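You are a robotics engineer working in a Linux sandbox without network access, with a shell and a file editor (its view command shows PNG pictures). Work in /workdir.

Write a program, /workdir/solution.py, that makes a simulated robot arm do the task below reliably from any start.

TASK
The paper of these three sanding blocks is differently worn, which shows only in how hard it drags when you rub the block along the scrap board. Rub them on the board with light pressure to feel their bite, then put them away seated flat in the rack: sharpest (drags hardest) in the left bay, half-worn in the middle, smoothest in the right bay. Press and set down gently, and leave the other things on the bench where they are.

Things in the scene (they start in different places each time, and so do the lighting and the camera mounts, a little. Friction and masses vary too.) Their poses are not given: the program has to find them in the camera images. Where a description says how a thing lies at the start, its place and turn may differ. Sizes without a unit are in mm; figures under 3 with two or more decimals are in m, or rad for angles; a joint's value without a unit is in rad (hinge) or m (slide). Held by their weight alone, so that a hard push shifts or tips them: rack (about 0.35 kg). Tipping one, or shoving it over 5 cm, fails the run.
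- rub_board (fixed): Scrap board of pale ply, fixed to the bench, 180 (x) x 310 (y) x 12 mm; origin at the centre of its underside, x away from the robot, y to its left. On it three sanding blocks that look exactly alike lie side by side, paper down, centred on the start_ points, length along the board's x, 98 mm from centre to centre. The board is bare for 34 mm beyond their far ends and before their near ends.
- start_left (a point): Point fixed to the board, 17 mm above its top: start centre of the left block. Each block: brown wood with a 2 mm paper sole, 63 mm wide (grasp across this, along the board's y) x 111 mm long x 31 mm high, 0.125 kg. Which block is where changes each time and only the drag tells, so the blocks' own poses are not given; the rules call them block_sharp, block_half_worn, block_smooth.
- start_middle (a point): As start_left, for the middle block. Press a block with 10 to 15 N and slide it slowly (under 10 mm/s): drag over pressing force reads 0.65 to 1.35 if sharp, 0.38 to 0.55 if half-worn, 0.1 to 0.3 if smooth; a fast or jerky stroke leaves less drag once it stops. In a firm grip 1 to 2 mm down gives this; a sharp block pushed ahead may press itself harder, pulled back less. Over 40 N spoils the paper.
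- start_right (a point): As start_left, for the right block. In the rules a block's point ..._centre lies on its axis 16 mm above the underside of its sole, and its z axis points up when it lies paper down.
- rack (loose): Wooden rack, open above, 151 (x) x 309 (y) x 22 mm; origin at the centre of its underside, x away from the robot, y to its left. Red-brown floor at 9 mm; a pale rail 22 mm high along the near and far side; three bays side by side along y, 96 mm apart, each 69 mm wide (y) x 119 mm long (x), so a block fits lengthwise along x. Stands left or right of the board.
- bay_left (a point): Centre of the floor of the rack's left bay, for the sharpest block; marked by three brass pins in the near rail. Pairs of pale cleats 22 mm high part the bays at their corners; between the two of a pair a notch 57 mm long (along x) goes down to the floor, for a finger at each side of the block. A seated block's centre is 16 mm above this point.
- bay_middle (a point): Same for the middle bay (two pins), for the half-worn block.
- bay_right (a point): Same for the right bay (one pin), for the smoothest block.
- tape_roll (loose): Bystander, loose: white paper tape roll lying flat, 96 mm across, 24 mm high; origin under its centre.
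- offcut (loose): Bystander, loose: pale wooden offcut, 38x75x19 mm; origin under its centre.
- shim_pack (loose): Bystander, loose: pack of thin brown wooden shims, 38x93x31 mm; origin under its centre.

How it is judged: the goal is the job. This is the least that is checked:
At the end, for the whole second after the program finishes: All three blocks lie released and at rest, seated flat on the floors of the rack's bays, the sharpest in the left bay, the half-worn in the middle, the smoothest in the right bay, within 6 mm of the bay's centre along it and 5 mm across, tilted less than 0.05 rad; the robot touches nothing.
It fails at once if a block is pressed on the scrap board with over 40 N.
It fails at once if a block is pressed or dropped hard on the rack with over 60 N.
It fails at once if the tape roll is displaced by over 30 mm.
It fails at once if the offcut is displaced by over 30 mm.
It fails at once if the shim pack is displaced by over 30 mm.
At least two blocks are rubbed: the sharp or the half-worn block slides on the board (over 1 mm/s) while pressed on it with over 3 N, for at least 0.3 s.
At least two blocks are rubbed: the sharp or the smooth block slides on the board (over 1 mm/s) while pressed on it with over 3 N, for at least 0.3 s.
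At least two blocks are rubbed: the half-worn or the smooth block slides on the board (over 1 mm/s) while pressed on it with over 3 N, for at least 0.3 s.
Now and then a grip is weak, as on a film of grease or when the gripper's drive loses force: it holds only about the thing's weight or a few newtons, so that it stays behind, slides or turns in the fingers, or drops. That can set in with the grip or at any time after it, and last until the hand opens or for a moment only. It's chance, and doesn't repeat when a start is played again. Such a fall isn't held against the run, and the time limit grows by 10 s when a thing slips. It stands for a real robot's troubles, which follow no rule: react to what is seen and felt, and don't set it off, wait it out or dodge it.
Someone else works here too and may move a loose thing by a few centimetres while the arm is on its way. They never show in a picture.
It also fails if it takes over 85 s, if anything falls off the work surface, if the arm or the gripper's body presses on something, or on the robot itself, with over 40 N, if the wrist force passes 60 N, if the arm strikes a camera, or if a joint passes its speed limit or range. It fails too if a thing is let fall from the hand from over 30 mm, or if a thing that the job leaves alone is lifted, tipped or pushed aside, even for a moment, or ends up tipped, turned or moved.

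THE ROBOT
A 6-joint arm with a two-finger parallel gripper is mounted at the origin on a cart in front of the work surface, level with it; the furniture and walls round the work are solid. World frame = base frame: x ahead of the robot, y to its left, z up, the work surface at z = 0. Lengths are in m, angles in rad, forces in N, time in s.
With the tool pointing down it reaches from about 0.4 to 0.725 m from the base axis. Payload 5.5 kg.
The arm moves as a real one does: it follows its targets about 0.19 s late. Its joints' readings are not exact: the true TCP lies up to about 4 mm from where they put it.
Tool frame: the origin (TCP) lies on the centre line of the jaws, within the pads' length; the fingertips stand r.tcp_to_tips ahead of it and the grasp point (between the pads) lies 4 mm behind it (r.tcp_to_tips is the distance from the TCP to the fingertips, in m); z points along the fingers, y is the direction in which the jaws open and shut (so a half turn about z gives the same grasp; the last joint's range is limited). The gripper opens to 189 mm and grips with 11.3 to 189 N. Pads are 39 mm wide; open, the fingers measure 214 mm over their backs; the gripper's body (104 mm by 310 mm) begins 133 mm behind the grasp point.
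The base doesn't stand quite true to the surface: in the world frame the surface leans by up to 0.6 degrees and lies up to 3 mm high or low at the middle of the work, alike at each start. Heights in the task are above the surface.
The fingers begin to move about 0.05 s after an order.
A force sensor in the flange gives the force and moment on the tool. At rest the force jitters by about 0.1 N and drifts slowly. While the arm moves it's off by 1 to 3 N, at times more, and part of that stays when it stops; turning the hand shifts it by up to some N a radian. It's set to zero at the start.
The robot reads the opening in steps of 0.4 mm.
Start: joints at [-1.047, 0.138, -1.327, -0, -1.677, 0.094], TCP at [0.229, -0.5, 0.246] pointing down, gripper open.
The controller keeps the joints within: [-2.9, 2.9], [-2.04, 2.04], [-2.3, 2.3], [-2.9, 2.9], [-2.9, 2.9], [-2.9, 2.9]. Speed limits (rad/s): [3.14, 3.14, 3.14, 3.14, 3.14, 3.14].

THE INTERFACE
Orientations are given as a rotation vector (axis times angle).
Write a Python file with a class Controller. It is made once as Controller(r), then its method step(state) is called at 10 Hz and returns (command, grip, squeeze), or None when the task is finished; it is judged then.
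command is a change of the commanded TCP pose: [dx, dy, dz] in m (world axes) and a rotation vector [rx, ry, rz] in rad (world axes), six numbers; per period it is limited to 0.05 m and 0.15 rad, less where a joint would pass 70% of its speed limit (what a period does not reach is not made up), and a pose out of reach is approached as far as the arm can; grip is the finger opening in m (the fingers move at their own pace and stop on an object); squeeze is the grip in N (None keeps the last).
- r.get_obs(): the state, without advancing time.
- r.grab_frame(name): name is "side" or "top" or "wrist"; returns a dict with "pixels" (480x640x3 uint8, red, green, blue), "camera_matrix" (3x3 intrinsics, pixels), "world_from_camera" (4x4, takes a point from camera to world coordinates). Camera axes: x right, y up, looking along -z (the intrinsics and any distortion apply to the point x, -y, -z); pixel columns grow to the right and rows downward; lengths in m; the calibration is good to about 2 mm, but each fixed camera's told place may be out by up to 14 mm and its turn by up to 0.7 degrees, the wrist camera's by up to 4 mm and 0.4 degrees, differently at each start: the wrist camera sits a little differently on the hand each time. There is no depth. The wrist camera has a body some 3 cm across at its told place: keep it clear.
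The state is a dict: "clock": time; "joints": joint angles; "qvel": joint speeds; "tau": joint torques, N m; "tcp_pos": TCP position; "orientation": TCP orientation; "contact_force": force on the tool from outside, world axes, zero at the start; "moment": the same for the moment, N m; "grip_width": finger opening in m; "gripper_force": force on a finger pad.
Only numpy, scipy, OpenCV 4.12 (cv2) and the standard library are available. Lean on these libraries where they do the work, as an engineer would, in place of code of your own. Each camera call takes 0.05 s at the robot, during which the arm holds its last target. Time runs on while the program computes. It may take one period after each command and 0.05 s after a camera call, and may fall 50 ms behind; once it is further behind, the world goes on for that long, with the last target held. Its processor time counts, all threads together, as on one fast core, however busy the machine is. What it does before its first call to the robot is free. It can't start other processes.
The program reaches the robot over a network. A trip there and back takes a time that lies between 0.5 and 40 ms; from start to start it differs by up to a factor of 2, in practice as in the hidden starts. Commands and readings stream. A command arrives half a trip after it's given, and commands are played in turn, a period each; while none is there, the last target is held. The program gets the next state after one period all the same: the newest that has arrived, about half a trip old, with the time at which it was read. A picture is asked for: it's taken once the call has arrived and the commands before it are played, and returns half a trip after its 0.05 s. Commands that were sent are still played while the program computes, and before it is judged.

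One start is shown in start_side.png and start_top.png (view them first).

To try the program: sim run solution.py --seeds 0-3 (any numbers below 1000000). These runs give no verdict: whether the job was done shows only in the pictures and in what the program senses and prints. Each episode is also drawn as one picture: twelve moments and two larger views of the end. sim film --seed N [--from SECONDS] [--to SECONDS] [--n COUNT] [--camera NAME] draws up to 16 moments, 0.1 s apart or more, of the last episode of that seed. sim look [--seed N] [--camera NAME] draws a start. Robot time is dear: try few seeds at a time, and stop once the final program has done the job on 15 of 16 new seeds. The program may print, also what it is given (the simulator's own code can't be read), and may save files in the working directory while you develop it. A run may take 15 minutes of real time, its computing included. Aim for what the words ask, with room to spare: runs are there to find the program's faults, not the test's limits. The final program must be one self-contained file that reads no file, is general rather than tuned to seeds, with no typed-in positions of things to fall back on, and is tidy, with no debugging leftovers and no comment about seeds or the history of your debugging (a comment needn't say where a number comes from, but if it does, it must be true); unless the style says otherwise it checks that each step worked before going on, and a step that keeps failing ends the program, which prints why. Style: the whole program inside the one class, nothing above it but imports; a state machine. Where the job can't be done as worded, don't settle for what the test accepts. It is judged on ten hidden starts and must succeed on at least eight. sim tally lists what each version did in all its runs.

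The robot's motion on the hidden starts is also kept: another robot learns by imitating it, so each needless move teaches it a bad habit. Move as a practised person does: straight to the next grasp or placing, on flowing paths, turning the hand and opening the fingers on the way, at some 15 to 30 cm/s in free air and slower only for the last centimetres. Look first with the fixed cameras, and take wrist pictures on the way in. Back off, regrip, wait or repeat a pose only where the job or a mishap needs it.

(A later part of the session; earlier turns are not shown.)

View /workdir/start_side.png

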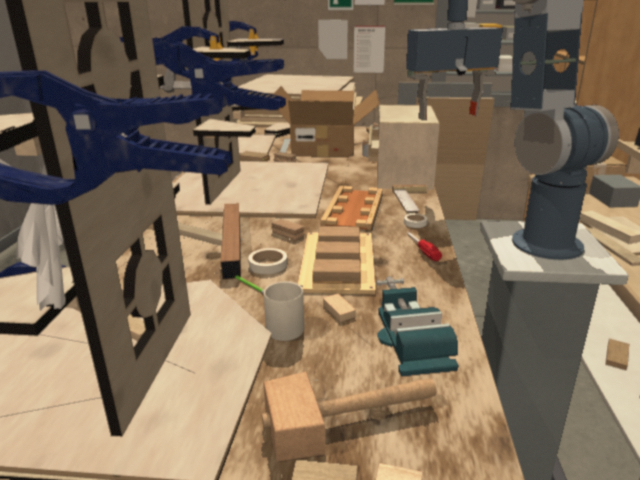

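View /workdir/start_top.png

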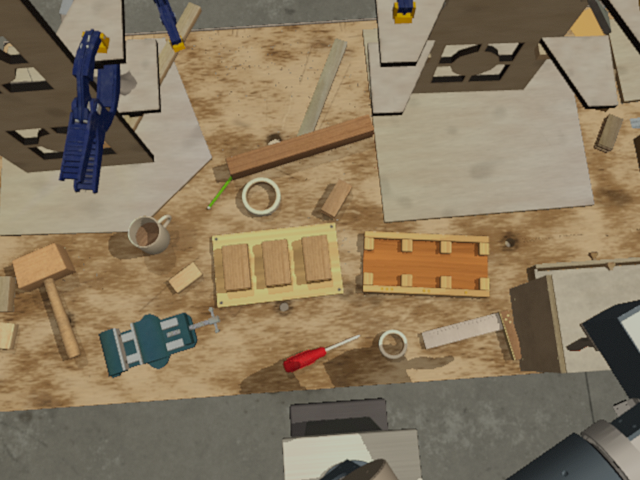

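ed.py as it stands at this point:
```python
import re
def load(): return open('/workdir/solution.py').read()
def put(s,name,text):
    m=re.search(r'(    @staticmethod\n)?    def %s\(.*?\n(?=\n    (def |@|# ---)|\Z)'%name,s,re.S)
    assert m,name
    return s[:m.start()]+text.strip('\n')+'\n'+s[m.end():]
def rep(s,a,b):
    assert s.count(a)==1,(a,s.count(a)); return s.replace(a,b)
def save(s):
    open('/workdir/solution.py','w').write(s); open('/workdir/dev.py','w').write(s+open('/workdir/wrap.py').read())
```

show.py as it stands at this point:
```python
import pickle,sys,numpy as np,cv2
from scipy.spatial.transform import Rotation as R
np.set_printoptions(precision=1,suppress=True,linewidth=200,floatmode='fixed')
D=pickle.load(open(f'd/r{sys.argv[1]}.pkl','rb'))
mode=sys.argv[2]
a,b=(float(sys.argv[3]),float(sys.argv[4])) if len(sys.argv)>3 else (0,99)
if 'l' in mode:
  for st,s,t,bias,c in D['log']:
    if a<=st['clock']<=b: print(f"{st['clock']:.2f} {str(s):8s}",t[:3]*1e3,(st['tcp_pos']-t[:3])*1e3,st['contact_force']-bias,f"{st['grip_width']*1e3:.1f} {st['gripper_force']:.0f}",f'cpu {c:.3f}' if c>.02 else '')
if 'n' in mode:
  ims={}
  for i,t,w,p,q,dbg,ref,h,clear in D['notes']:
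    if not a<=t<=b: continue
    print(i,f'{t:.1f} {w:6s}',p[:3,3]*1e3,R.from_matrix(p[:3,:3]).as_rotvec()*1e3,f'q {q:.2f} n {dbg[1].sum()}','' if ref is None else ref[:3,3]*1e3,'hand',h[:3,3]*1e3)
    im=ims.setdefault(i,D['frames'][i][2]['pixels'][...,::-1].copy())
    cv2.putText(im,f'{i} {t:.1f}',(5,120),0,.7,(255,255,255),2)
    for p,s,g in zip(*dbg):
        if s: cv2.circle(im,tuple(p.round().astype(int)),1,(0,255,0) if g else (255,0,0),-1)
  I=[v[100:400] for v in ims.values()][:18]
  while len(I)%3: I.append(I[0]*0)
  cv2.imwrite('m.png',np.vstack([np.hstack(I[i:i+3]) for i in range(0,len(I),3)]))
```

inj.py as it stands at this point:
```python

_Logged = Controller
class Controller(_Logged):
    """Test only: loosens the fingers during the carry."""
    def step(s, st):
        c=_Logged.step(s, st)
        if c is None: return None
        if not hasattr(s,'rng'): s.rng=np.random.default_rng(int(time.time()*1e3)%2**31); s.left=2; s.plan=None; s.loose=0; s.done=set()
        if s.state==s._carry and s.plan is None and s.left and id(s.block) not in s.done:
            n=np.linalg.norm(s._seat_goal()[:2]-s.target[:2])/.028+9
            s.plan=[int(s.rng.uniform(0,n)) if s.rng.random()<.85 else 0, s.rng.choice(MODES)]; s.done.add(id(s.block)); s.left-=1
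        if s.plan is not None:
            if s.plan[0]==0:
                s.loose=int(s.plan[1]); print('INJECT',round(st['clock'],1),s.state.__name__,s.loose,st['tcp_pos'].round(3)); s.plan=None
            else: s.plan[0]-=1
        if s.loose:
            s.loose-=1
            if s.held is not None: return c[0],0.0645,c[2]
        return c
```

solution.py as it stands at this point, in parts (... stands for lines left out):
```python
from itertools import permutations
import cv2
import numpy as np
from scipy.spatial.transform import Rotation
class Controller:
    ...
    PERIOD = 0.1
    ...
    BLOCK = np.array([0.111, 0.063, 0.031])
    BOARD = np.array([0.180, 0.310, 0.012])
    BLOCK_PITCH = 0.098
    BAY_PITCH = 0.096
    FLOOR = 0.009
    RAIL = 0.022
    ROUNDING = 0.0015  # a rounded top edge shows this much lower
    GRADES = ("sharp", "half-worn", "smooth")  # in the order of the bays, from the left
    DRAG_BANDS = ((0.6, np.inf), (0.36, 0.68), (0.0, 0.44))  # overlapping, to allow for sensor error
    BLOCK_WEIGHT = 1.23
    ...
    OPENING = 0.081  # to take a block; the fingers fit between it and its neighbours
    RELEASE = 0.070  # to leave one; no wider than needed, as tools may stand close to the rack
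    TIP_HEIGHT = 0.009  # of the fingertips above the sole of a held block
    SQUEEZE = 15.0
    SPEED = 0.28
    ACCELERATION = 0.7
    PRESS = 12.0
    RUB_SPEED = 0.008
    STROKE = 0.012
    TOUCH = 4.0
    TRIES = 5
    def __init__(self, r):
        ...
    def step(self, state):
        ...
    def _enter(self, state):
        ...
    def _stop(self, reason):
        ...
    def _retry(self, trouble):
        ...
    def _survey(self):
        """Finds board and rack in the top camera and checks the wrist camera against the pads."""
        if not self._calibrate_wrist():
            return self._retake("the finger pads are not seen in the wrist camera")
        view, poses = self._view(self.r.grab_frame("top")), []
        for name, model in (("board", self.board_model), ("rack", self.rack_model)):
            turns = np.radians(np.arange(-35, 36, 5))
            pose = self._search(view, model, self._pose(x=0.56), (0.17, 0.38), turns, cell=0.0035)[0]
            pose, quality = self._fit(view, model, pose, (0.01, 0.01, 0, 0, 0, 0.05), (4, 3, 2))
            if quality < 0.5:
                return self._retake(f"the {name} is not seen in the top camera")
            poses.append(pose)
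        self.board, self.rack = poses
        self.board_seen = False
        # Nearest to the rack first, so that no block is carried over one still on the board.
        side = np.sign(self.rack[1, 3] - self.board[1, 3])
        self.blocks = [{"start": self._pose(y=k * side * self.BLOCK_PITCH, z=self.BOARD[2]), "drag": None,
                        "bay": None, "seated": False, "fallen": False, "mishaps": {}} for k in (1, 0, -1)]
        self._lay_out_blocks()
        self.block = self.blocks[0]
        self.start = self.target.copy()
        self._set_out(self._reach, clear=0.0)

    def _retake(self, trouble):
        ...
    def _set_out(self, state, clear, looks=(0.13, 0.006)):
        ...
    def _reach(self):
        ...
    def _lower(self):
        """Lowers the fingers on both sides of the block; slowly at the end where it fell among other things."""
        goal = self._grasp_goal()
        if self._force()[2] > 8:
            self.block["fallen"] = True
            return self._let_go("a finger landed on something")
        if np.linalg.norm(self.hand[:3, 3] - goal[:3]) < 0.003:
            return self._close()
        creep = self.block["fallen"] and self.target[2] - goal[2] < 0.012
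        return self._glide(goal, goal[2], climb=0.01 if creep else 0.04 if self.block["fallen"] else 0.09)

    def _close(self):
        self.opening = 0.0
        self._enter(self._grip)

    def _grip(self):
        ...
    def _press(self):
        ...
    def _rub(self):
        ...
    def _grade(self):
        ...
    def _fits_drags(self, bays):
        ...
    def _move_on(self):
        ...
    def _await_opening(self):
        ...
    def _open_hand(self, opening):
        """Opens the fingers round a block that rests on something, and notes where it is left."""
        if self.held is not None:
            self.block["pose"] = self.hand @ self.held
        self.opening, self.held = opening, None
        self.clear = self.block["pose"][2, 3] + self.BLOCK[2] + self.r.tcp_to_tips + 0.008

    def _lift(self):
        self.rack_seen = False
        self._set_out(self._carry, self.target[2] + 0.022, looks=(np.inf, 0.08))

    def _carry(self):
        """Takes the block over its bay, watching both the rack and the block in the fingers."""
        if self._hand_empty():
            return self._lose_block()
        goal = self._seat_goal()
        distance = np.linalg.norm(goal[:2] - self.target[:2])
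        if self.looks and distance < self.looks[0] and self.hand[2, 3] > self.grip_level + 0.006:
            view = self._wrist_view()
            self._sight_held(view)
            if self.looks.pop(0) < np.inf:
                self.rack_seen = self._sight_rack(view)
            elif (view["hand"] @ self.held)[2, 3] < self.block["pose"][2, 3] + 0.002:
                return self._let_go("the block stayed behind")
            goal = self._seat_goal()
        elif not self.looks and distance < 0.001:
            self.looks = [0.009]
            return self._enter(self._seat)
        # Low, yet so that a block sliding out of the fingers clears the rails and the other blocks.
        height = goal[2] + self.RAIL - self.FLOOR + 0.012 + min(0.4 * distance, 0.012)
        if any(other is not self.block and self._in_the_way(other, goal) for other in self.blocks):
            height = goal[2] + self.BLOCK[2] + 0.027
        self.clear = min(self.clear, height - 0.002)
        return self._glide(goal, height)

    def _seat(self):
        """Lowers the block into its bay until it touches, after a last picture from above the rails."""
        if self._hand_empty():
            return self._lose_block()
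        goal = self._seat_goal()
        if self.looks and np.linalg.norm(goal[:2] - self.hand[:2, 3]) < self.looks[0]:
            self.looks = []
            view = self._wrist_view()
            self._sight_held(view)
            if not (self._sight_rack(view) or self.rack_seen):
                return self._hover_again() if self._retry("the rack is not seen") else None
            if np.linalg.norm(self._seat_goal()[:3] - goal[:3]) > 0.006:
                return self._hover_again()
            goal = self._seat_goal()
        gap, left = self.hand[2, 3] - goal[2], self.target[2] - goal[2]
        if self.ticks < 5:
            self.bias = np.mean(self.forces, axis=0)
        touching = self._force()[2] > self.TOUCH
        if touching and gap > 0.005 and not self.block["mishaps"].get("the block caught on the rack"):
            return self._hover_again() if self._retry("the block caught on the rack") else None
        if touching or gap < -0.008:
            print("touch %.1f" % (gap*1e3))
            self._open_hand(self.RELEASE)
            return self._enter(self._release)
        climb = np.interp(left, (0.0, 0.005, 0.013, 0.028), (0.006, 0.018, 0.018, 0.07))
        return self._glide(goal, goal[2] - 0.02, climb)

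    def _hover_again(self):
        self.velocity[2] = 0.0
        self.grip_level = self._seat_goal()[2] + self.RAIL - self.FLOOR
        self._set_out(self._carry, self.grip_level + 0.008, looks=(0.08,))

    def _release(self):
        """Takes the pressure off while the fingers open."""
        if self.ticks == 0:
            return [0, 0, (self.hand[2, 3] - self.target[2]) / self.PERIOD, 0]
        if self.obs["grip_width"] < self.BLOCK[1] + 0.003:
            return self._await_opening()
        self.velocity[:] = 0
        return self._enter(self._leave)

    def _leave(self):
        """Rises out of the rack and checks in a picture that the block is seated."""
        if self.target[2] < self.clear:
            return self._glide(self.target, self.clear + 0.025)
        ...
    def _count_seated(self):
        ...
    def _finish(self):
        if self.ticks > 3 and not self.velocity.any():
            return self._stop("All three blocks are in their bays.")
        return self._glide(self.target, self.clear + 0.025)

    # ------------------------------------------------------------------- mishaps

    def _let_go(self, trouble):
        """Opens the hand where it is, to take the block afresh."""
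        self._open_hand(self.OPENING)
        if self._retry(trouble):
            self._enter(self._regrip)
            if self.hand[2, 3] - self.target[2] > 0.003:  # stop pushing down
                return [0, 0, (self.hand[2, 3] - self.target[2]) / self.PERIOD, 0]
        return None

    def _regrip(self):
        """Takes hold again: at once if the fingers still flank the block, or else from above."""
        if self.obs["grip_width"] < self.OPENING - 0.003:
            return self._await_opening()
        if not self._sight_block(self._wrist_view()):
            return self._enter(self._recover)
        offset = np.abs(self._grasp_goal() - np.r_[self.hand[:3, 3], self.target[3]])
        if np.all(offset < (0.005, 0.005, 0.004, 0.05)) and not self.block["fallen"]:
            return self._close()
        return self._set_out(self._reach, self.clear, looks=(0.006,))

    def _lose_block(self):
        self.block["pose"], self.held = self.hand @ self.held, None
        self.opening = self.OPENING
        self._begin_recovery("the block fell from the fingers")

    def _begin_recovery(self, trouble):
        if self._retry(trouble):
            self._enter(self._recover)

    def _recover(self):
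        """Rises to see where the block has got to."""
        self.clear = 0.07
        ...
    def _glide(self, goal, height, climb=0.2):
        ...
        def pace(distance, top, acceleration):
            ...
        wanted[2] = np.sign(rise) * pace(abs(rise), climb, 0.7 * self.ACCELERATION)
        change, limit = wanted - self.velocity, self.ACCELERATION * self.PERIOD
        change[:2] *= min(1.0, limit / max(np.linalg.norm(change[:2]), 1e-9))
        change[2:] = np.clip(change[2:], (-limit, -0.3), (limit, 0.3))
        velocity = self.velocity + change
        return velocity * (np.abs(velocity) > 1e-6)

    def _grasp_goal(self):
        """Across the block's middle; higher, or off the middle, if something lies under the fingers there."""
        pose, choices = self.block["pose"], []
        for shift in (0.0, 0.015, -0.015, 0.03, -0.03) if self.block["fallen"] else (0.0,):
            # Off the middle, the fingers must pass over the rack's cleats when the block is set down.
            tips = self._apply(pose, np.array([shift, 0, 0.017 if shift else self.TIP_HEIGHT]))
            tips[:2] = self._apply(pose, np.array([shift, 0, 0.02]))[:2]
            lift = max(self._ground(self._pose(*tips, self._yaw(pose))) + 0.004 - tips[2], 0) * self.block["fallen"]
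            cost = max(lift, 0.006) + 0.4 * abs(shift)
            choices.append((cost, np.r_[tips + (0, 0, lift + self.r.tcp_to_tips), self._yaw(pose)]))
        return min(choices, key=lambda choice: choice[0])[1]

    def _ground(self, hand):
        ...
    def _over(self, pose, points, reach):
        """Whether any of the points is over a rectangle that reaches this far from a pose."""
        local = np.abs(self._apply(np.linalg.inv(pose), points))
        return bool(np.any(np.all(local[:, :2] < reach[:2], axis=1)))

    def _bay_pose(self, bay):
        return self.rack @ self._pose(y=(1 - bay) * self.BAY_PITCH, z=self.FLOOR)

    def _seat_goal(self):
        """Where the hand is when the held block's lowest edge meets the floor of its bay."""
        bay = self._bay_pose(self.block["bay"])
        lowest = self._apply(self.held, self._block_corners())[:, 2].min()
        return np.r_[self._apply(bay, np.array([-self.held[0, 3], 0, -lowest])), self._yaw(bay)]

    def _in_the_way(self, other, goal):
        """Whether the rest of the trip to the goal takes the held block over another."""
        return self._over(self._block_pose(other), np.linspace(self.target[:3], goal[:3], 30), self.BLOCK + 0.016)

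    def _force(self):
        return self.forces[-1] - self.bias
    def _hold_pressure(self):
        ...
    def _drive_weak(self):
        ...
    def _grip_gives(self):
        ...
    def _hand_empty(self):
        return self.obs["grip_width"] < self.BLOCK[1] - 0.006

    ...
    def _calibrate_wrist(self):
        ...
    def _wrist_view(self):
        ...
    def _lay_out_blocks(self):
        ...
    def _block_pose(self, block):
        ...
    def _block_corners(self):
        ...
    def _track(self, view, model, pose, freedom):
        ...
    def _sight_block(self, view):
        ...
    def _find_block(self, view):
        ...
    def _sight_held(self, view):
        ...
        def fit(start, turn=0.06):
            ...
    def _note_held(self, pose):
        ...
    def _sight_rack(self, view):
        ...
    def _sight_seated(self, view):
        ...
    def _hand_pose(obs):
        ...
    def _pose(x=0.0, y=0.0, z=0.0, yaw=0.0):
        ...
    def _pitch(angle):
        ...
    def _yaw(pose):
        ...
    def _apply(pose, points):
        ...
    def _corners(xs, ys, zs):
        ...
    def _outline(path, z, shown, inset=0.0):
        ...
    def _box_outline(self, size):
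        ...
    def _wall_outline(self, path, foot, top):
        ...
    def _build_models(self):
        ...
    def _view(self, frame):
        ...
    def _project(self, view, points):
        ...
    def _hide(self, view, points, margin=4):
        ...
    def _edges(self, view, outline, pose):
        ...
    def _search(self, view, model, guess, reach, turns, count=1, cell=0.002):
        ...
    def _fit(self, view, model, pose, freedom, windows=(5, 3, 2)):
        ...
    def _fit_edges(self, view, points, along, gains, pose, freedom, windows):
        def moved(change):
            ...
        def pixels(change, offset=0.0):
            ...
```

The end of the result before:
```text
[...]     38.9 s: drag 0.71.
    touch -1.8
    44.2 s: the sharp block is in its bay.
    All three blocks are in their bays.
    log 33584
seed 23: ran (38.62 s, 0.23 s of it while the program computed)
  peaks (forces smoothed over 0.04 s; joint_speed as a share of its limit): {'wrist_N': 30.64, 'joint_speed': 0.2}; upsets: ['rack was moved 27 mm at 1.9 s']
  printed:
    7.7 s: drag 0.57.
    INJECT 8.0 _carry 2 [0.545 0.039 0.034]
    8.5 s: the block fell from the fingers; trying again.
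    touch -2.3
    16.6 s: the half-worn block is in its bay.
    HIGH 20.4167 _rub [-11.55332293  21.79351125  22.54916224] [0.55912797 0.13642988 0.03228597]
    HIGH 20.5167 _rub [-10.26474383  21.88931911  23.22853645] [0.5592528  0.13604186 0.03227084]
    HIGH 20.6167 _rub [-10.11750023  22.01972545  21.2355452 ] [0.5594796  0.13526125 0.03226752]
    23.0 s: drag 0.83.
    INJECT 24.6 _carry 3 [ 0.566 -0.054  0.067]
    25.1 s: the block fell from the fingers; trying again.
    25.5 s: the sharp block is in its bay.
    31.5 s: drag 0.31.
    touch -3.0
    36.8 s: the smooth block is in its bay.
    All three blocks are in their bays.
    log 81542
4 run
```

```bash
cd /workdir; sed -i 's/s.state.__name__,st\[.contact_force.\],st/getattr(s.state,"__name__",0),st["contact_force"],st/' wrap.py; cp $(ls -t pics/film_*_20.png | head -1) g.png;  sim film --seed 21 --from 9.3 --to 9.87 --n 6 --camera wrist; cp $(ls -t pics/*.png | head -1) f.png
```

View /workdir/g.png

View /workdir/f.png

```text
picture: /workdir/pics/part_1_21.png
```

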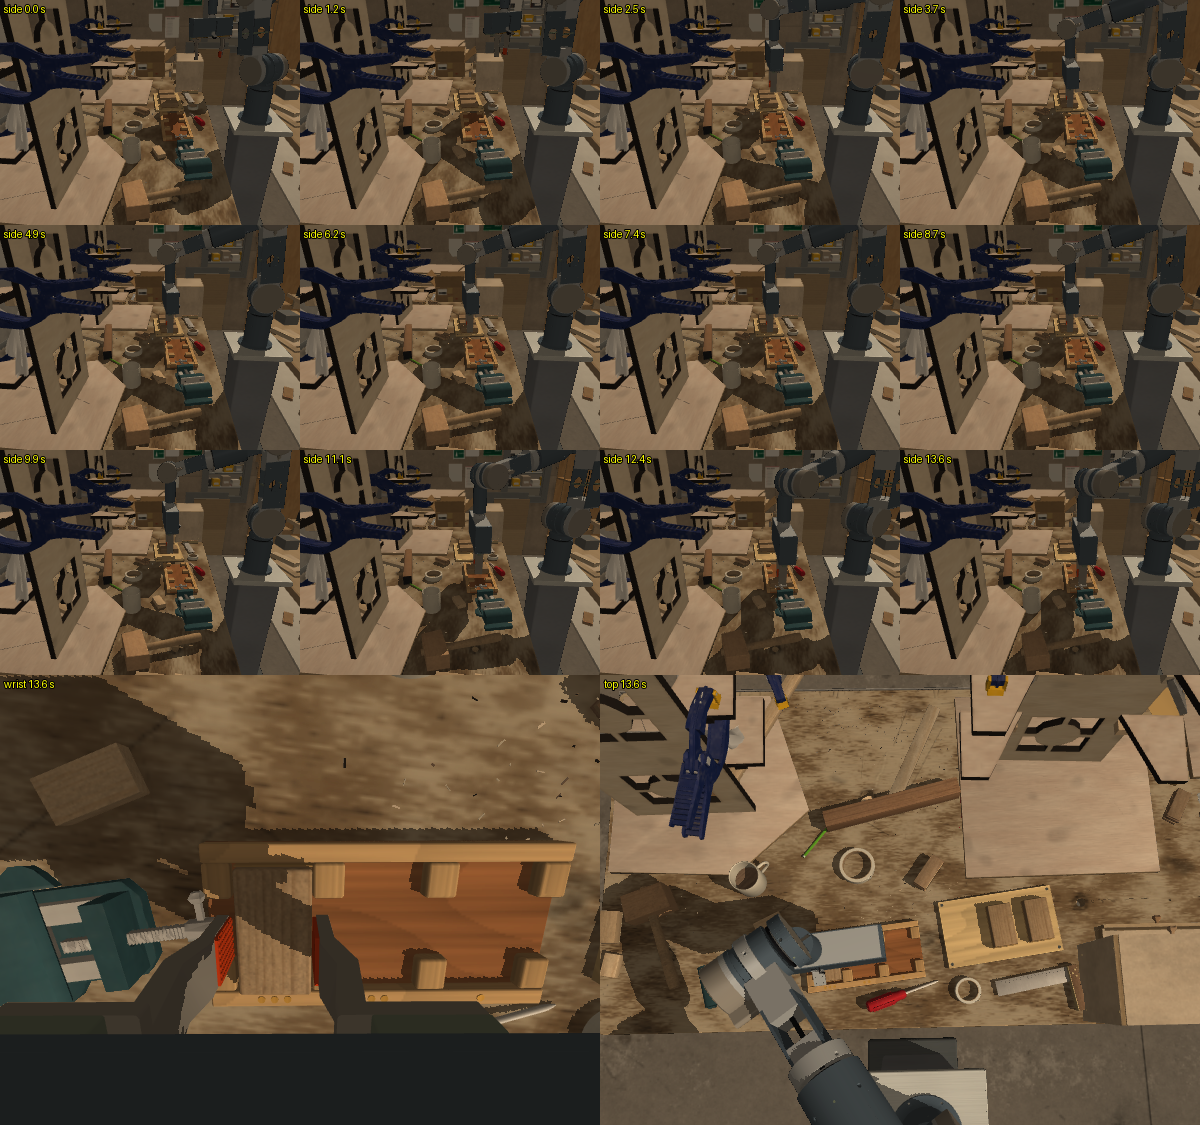

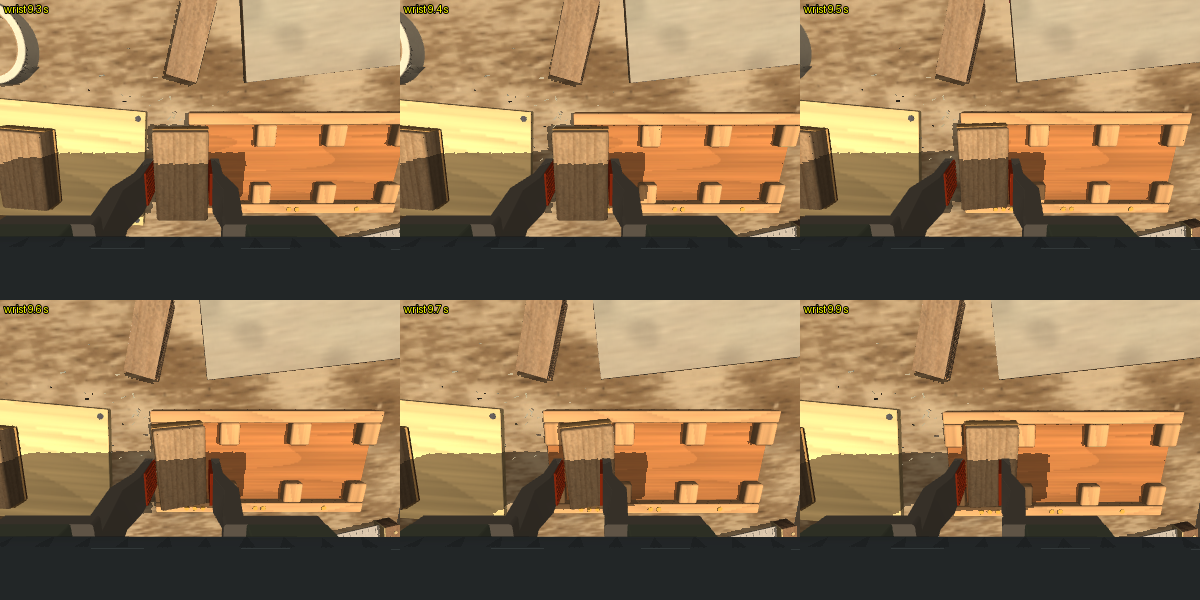

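```bash
cd /workdir; python3 - <<'E'
from ed import *
s=load()
s=rep(s,"        self.opening = 0.0\n","        self.opening = self.BLOCK[1] - 0.008\n")
s=rep(s,'''self.obs["grip_width"] < self.BLOCK[1] - 0.006''','''self.obs["grip_width"] < self.BLOCK[1] - 0.004''')
s=rep(s,'"fallen": False,','"fallen": False, "shift": 0.0,')
s=put(s,'_lift','''
    def _lift(self):
        self.rack_seen = self.putting_back = False
        self._set_out(self._carry, self.target[2] + 0.022, looks=(np.inf, 0.08))
''')
s=put(s,'_seat','''
    def _seat(self):
        """Lowers the block until it touches, after a last picture from above the rails."""
        if self._hand_empty():
            return self._lose_block()
        goal = self._seat_goal()
        gap, left = self.hand[2, 3] - goal[2], self.target[2] - goal[2]
        if self.ticks == 0 or self.looks:
            self.bias = np.mean(self.forces[:-1], axis=0)
        touching = self._force()[2] > self.TOUCH
        if touching and gap > 0.005 and not self.putting_back:
            return self._put_back()
        if touching or gap < -0.009:
            print("touch %.1f" % (gap*1e3))
            self._open_hand(self.RELEASE)
            self._enter(self._release)
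            return self._recoil(0.0)
        if self.looks and np.linalg.norm(goal[:2] - self.hand[:2, 3]) < self.looks[0]:
            self.looks = []
            view = self._wrist_view()
            self._sight_held(view)
            if not (self.putting_back or self._sight_rack(view) or self.rack_seen):
                return self._hover_again() if self._retry("the rack is not seen") else None
            if np.linalg.norm(self._seat_goal()[:3] - goal[:3]) > 0.006:
                return self._hover_again()
            goal = self._seat_goal()
        climb = np.interp(left, (0.0, 0.005, 0.015, 0.03), (0.006, 0.018, 0.018, 0.05))
        return self._glide(goal, goal[2] - 0.02, climb)
''')
s=put(s,'_hover_again','''
    def _hover_again(self):
        self._set_out(self._carry, self._seat_goal()[2] + 0.021, looks=())
        return self._recoil(0.005)
''')
s=put(s,'_release','''
    def _release(self):
        """Waits for the fingers to come off the block."""
        if self.obs["grip_width"] < self.BLOCK[1] + 0.003 and self.ticks < 5:
            return np.zeros(4)
        self.velocity[:] = 0
        return self._enter(self._regrip if self.putting_back else self._leave)
''')
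s=put(s,'_let_go','''
    def _let_go(self, trouble):
        """Opens the hand where it is, to take the block afresh."""
        self._open_hand(self.OPENING)
        if not self._retry(trouble):
            return None
        self._enter(self._regrip)
        return self._recoil(0.005) if self.hand[2, 3] - self.target[2] > 0.003 else None

    def _put_back(self):
        """Something is in the way at the bay: back to the board, to take the block by one of its ends."""
        if not self._retry("the way into the bay is blocked"):
            return None
        self.block["shift"] = -0.045 if self.block["shift"] > 0 else 0.045
        self.block["fallen"], self.putting_back = False, True
        self._set_out(self._carry, self.hand[2, 3] + 0.015, looks=())
        return self._recoil(0.008)
''')
s=put(s,'_regrip','''
    def _regrip(self):
        """Takes hold again: at once if the fingers still flank the block, or else from above."""
        self.opening = self.OPENING
        if self.obs["grip_width"] < self.OPENING - 0.003:
            return self._await_opening()
        if not self._sight_block(self._wrist_view()):
            return self._enter(self._recover)
        offset = np.abs(self._grasp_goal() - np.r_[self.hand[:3, 3], self.target[3]])
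        if np.all(offset < (0.005, 0.005, 0.004, 0.05)) and not self.block["fallen"]:
            return self._close()
        return self._set_out(self._reach, self.clear, looks=(0.006,))
''')
s=put(s,'_lose_block','''
    def _lose_block(self):
        self.block["pose"], self.held = self.hand @ self.held, None
        self.opening = self.OPENING
        self._begin_recovery("the block fell from the fingers")
        return self._recoil(0.02) if self.state else None
''')
s=rep(s,'''    def _grasp_goal(self):''','''    def _recoil(self, height):
        """A velocity that cancels what is left of a descent at once, and backs off by a height."""
        return [*self.velocity[:2] / 2, max(self.hand[2, 3] + height - self.target[2], 0) / self.PERIOD, 0]

    def _grasp_goal(self):''')
s=rep(s,'''if self.block["fallen"] else (0.0,):''','''if self.block["fallen"] else (self.block["shift"],):''')
s=put(s,'_seat_goal','''
    def _seat_goal(self):
        """Where the hand is when the held block's lowest edge comes down at its place."""
        place = self.board @ self.block["start"] if self.putting_back else self._bay_pose(self.block["bay"])
        lowest = self._apply(self.held, self._block_corners())[:, 2].min()
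        return np.r_[self._apply(place, np.array([-self.held[0, 3], 0, -lowest])), self._yaw(place)]
''')
s=rep(s,'''        self.clear = min(self.clear, height - 0.002)
''','''        height = max(height, self.clear + 0.002) if self.target[2] < self.clear else height
''') if False else s
s=rep(s,'''            if np.linalg.norm(self.hand[:3, 3] - goal[:3]) < 0.003:''','',) if False else s
save(s)
E
(cat dev.py inj.py; echo "MODES=[1,2,2,3]") > devi.py; sim run dev.py --seeds 20 | grep -v drawn;  sim run devi.py --seeds 21 | grep -v drawn; sim run devi.py --seeds 24-26 | grep -v drawn
```

```text
seed 20: ran (52.01 s, 0.12 s of it while the program computed)
  peaks (forces smoothed over 0.04 s; joint_speed as a share of its limit): {'wrist_N': 33.35, 'joint_speed': 0.19}; upsets: ['rack was moved 26 mm at 2.7 s']
  printed:
    5.8 s: the grip gave way; trying again.
    7.6 s: the grip gave way; trying again.
    12.1 s: drag 0.69.
    14.8 s: the way into the bay is blocked; trying again.
    HIGH 14.875 _carry [ -7.45393012 -26.76000747  31.21479752] [0.43437607 0.24964649 0.05231635]
    touch -1.0
    touch -2.6
    26.0 s: the sharp block is in its bay.
    29.9 s: the fingers did not get a firm hold; trying again.
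    34.3 s: drag 0.57.
    touch 0.5
    38.7 s: the half-worn block is in its bay.
    45.6 s: drag 0.31.
    touch -0.6
    50.2 s: the smooth block is in its bay.
    All three blocks are in their bays.
    log 13074
1 run
seed 21: ran (45.78 s, 0.19 s of it while the program computed)
  peaks (forces smoothed over 0.04 s; joint_speed as a share of its limit): {'wrist_N': 19.9, 'joint_speed': 0.2}
  printed:
    8.0 s: drag 0.83.
    INJECT 8.2 _carry 1 [0.551 0.081 0.032]
    touch -2.0
    12.8 s: the sharp block is in its bay.
    16.4 s: the grip gave way; trying again.
    21.0 s: drag 0.52.
    INJECT 21.9 _carry 2 [0.568 0.141 0.087]
    22.3 s: the block fell from the fingers; trying again.
    touch -1.3
    31.0 s: the half-worn block is in its bay.
    38.0 s: drag 0.30.
    touch -2.3
    44.0 s: the smooth block is in its bay.
    All three blocks are in their bays.
    log 7960
1 run
seed 24: ran (43.54 s, 0.2 s of it while the program computed)
  peaks (forces smoothed over 0.04 s; joint_speed as a share of its limit): {'wrist_N': 30.24, 'joint_speed': 0.21}; upsets: ['rack was moved 35 mm at 8.1 s']
  printed:
    7.4 s: drag 0.54.
    INJECT 9.3 _carry 2 [0.505 0.152 0.065]
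    touch -3.6
    12.8 s: the half-worn block is in its bay.
    19.5 s: drag 0.32.
    INJECT 20.4 _carry 3 [ 0.54  -0.178  0.072]
    20.9 s: the block fell from the fingers; trying again.
    touch -2.6
    29.4 s: the smooth block is in its bay.
    36.0 s: drag 0.78.
    touch -1.2
    41.7 s: the sharp block is in its bay.
    All three blocks are in their bays.
    log 93503
seed 25: stopped at 27.18 s: the force at the wrist passed 60 N (27.18 s, 0.19 s of it while the program computed)
  peaks (forces smoothed over 0.04 s; joint_speed as a share of its limit): {'wrist_N': 60.09, 'joint_speed': 0.2}
  printed:
    7.9 s: drag 0.31.
    INJECT 8.2 _carry 3 [0.537 0.05  0.035]
    8.8 s: the block fell from the fingers; trying again.
    touch -4.0
    18.0 s: the smooth block is in its bay.
    HIGH 22.625 _rub [-7.46249106 20.42191886 26.79643745] [0.52242716 0.14762845 0.03184216]
    24.7 s: drag 0.90.
    INJECT 26.6 _seat 3 [ 0.508 -0.104  0.063]
    27.1 s: the way into the bay is blocked; trying again.
    HIGH 27.1667 _carry [-5.25666132 26.20353348 59.85552762] [ 0.50964025 -0.11425548  0.04795454]
seed 26: ran (31.98 s, 0.36 s of it while the program computed)
  peaks (forces smoothed over 0.04 s; joint_speed as a share of its limit): {'wrist_N': 37.69, 'joint_speed': 0.33}
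  printed:
    7.3 s: drag 0.50.
    INJECT 8.3 _carry 1 [ 0.546 -0.053  0.067]
    8.6 s: the block fell from the fingers; trying again.
    12.7 s: the block fell from the fingers; trying again.
    14.9 s: a finger landed on something; trying again.
    HIGH 14.9667 _reach [ 1.85529372 -2.4881341  41.98825048] [0.55209117 0.02856655 0.06131534]
    17.9 s: the fingers did not get a firm hold; trying again.
    22.1 s: the fingers did not get a firm hold; trying again.
    25.3 s: the fingers did not get a firm hold; trying again.
    28.2 s: the fingers did not get a firm hold; trying again.
    Giving up: the fingers did not get a firm hold, 5 times.
    log 27897
3 run
```

```bash
cd /workdir; sim film --seed 25 --from 26.5 --to 27.18 --n 6 --camera wrist; cp $(ls -t pics/*.png | head -1) f.png; python3 show.py 27897 n 8 40; python3 show.py 27897 l 11.3 15.3;  python3 show.py 13074 l 14.1 15.5
```

View /workdir/f.png

View /workdir/m.png

```text
picture: /workdir/pics/part_2_25.png
5 9.6 rack   [490.0 148.5   4.6] [ 2.0 -0.2 68.6] q 0.74 n 262  hand [516.4  34.0 121.3]
5 9.6 found  [530.9 -22.5  10.4] [ 57.5 -17.3 131.9] q 0.90 n 91  hand [516.4  34.0 121.3]
5 9.6 seated [ 2.0 -0.3  0.8] [-1.1  3.7 -2.1] q 0.59 n 58  hand [516.4  34.0 121.3]
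6 10.2 block  [531.2 -24.0  10.5] [ 69.0 -16.3 133.1] q 0.69 n 65  hand [528.8   0.4 107.4]
7 13.4 rack   [490.2 148.1   5.9] [ 1.1 -0.1 68.2] q 0.73 n 233  hand [528.3 -25.6 115.3]
7 13.4 found  [543.3  28.6  10.6] [  -54.4    -9.3 -1475.2] q 0.77 n 95  hand [528.3 -25.6 115.3]
7 13.4 seated [ 1.7  0.7 -1.5] [ -9.1 -19.6  19.1] q 0.35 n 86  hand [528.3 -25.6 115.3]
8 14.1 block  [543.6  30.0  10.8] [  -83.2     2.7 -1497.0] q 0.62 n 90  hand [543.5   9.6  97.2]
9 15.0 block  [542.4  30.9  10.0] [ -112.4     5.5 -1507.8] q 0.71 n 87  hand [552.4  28.3  61.4]
10 15.0 block  [541.1  31.8   8.8] [ -115.4    -8.7 -1505.9] q 0.68 n 65  hand [551.1  27.9  61.7]
11 18.2 block  [542.2  32.2   7.7] [ -110.0    -7.1 -1499.1] q 0.28 n 102  hand [542.5  33.3  27.7]
12 19.1 rack   [489.3 151.7   4.9] [ 0.6 -0.2 51.5] q 0.80 n 145  hand [540.1  32.9 111.8]
12 19.1 found  [520.4  59.5   1.4] [   14.2   -14.1 -1498.5] q 0.81 n 64  hand [540.1  32.9 111.8]
12 19.1 seated [1.4 2.1 1.4] [-4.0 -3.3  5.3] q 0.44 n 32  hand [540.1  32.9 111.8]
13 19.6 block  [519.4  59.3   0.3] [   12.8   -22.7 -1495.2] q 0.80 n 64  hand [534.7  36.3 111.9]
14 22.4 block  [520.5  59.8  -1.7] [   23.1   -15.1 -1495.9] q 0.61 n 80  hand [520.1  44.3  39.3]
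15 22.9 block  [519.8  59.7   1.5] [   32.9   -16.8 -1478.8] q 0.60 n 80  hand [518.5  55.9  75.0]
16 25.6 block  [520.7  61.5  -2.7] [   38.6     7.4 -1503.4] q 0.51 n 80  hand [517.9  74.2  39.6]
17 25.9 block  [520.8  62.5  -5.3] [   55.5    34.1 -1510.9] q 0.57 n 80  hand [516.5  73.9  39.7]
18 28.5 block  [521.6  62.9  -6.0] [   62.6    46.0 -1505.6] q 0.65 n 80  hand [519.7  76.1  39.6]
19 28.7 block  [521.6  63.1  -6.6] [   66.7    52.8 -1503.5] q 0.64 n 80  hand [519.7  76.1  39.6]
11.33 _lower   [531.0 -25.4  44.6] [ 0.0 -0.1  6.5] [ 0.4 -0.6 -1.1] 81.2 0 
11.43 _lower   [531.0 -25.4  43.6] [-0.0 -0.1  4.5] [-0.8 -0.3 -1.7] 81.2 0 
11.53 _lower   [531.0 -25.4  42.6] [-0.0 -0.1  3.8] [-0.1 -0.5 -0.1] 81.2 0 
11.63 _lower   [531.0 -25.4  41.6] [ 0.0 -0.1  3.6] [-0.4 -0.7  0.2] 81.2 0 
11.73 _lower   [531.0 -25.4  40.6] [ 0.1 -0.1  3.5] [-0.3 -0.2 -0.1] 81.2 0 
11.83 _lower   [531.0 -25.4  39.6] [ 0.1 -0.1  3.5] [-0.2 -0.2  0.2] 81.2 0 
11.93 _lower   [531.0 -25.4  38.6] [ 0.0 -0.1  3.5] [-0.4 -0.4 -0.7] 81.2 0 
12.03 _grip    [531.0 -25.4  38.6] [ 0.0 -0.1  2.4] [-0.1 -0.7 -1.0] 81.2 0 
12.13 _grip    [531.0 -25.4  38.6] [ 0.0 -0.1  1.4] [-0.4  0.2  0.0] 78.8 0 
12.23 _grip    [531.0 -25.4  38.6] [ 0.0 -0.1  0.8] [-1.3 -1.1  8.5] 60.5 15 
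12.33 _grip    [531.0 -25.4  38.6] [ 0.0 -0.1  0.8] [-0.3 -0.8  8.5] 60.5 15 
12.43 _carry   [531.0 -25.4  45.6] [ 0.0 -0.1 -6.2] [-0.3 -1.2  8.1] 60.5 15 
12.53 _carry   [531.0 -25.4  59.6] [  0.0  -0.1 -20.2] [-0.1 -1.2  8.4] 60.5 15 
12.63 _carry   [531.0 -25.4  71.3] [ -0.0  -0.1 -31.9] [ 3.1 -1.0  7.5] 60.5 14 
12.73 _recover [531.0 -25.4  71.3] [ -3.3  -0.3 -28.8] [-0.5  1.1 -1.3] 56.9 0 
12.83 _recover [527.9 -25.6  78.3] [ -1.5  -0.1 -25.0] [-1.1  0.2  0.3] 57.7 0 
12.93 _recover [527.9 -25.6  92.3] [  0.8  -0.0 -28.7] [0.9 1.9 1.2] 76.4 0 
13.03 _recover [527.9 -25.6 106.5] [  0.7  -0.0 -36.0] [ 1.6 -0.4 -0.0] 80.4 0 
13.13 _recover [527.9 -25.6 115.8] [ -0.2  -0.1 -36.0] [ 1.2 -0.2  0.8] 80.8 0 
13.23 _recover [527.9 -25.6 120.0] [ -0.1  -0.1 -27.4] [1.1 2.0 1.3] 80.8 0 
13.33 _recover [527.9 -25.6 120.0] [  0.2  -0.0 -15.0] [0.2 0.3 1.4] 81.2 0 
13.43 _reach   [529.9 -18.9 113.0] [-1.6 -6.8  0.8] [-0.0  0.2  1.4] 81.2 0 cpu 0.261
13.69 _reach   [533.8  -5.4 100.1] [ -5.8 -20.2  19.8] [0.2 0.3 0.3] 81.2 0 
13.79 _reach   [538.4  10.5  90.5] [-10.2 -35.4  29.4] [-1.7 -1.9  0.4] 81.2 0 
13.89 _reach   [541.6  21.7  81.8] [ -8.3 -39.8  34.8] [ 1.0 -1.8  1.4] 81.2 0 
13.99 _reach   [543.5  28.2  74.8] [ -4.7 -34.5  34.0] [-0.4  1.5  1.5] 81.2 0 
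14.09 _reach   [544.7  31.0  70.4] [ -2.0 -24.3  29.0] [-1.4  1.7  0.2] 81.2 0 cpu 0.029
14.27 _lower   [544.7  31.0  66.4] [ 2.3 -8.9 20.1] [ 1.2  1.6 -1.1] 81.2 0 
14.37 _lower   [544.7  31.0  62.4] [ 3.6 -5.1 20.1] [ 0.4 -0.6  0.1] 81.2 0 
14.47 _lower   [544.7  31.0  58.4] [ 4.5 -2.9 20.1] [-1.2 -1.5  1.2] 81.2 0 
14.57 _lower   [544.7  31.0  54.4] [ 4.8 -2.1 20.1] [-1.0 -1.0  0.3] 81.2 0 
14.67 _lower   [544.7  31.0  50.4] [ 5.0 -1.9 20.1] [-1.3 -1.1 -0.4] 81.2 0 
14.77 _lower   [544.7  31.0  46.4] [ 5.1 -1.8 20.1] [ 0.6 -0.4  0.9] 81.2 0 
14.87 _regrip  [544.7  31.0  68.1] [ 6.0 -2.0 -5.0] [ 4.1 -4.2 15.8] 80.8 8 
14.97 _reach   [542.4  33.4  82.9] [  9.7  -4.9 -21.6] [ 2.0 -3.8 42.3] 81.2 22 cpu 0.050
15.22 _lower   [542.4  33.4  90.7] [  2.7  -6.1 -25.0] [ -1.3   1.7 -15.2] 81.2 0 
14.19 _carry   [432.6 246.3  57.9] [ 12.1 -41.5   8.5] [-0.9 -1.5 -0.0] 63.3 15 
14.29 _carry   [431.9 248.8  54.6] [  7.4 -27.3  11.5] [-2.1  2.4 -1.7] 63.3 15 
14.39 _seat    [431.9 248.8  50.5] [  2.2 -15.4  13.1] [ 0.9 -0.1  0.5] 63.3 15 
14.49 _seat    [431.5 249.0  47.2] [ 0.7 -7.2 12.4] [ 1.7  1.1 -0.2] 63.3 15 cpu 0.063
14.68 _seat    [431.5 249.0  44.0] [ 1.8 -0.4 10.6] [ 1.2 -1.3 -0.4] 63.3 15 
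14.78 _carry   [431.5 249.0  61.5] [ 2.4  0.5 -8.0] [ -2.5 -11.1  12.2] 63.3 27 
14.88 _carry   [431.5 249.0  72.0] [  2.8   0.6 -19.7] [ -2.7 -23.8  31.6] 63.3 43 
14.97 _carry   [432.9 242.1  75.5] [  1.3   7.4 -23.2] [ 11.0 -13.5  14.5] 63.3 31 
15.07 _carry   [435.6 228.4  72.0] [ -4.1  19.8 -15.0] [ 1.5 -1.2 -1.7] 63.3 15 
15.18 _carry   [439.7 207.8  66.3] [-8.7 39.4 -0.3] [-1.1 -0.1  1.4] 63.3 15 
15.28 _carry   [445.1 180.3  65.8] [-11.8  61.2   5.7] [-0.7  0.7 -1.7] 63.3 15 
15.38 _carry   [450.6 152.9  65.8] [-11.9  76.8   8.3] [2.4 1.4 2.1] 63.3 15 
15.47 _carry   [456.0 125.4  65.8] [-13.6  83.9   6.0] [ 1.0  1.7 -0.4] 63.3 15
```

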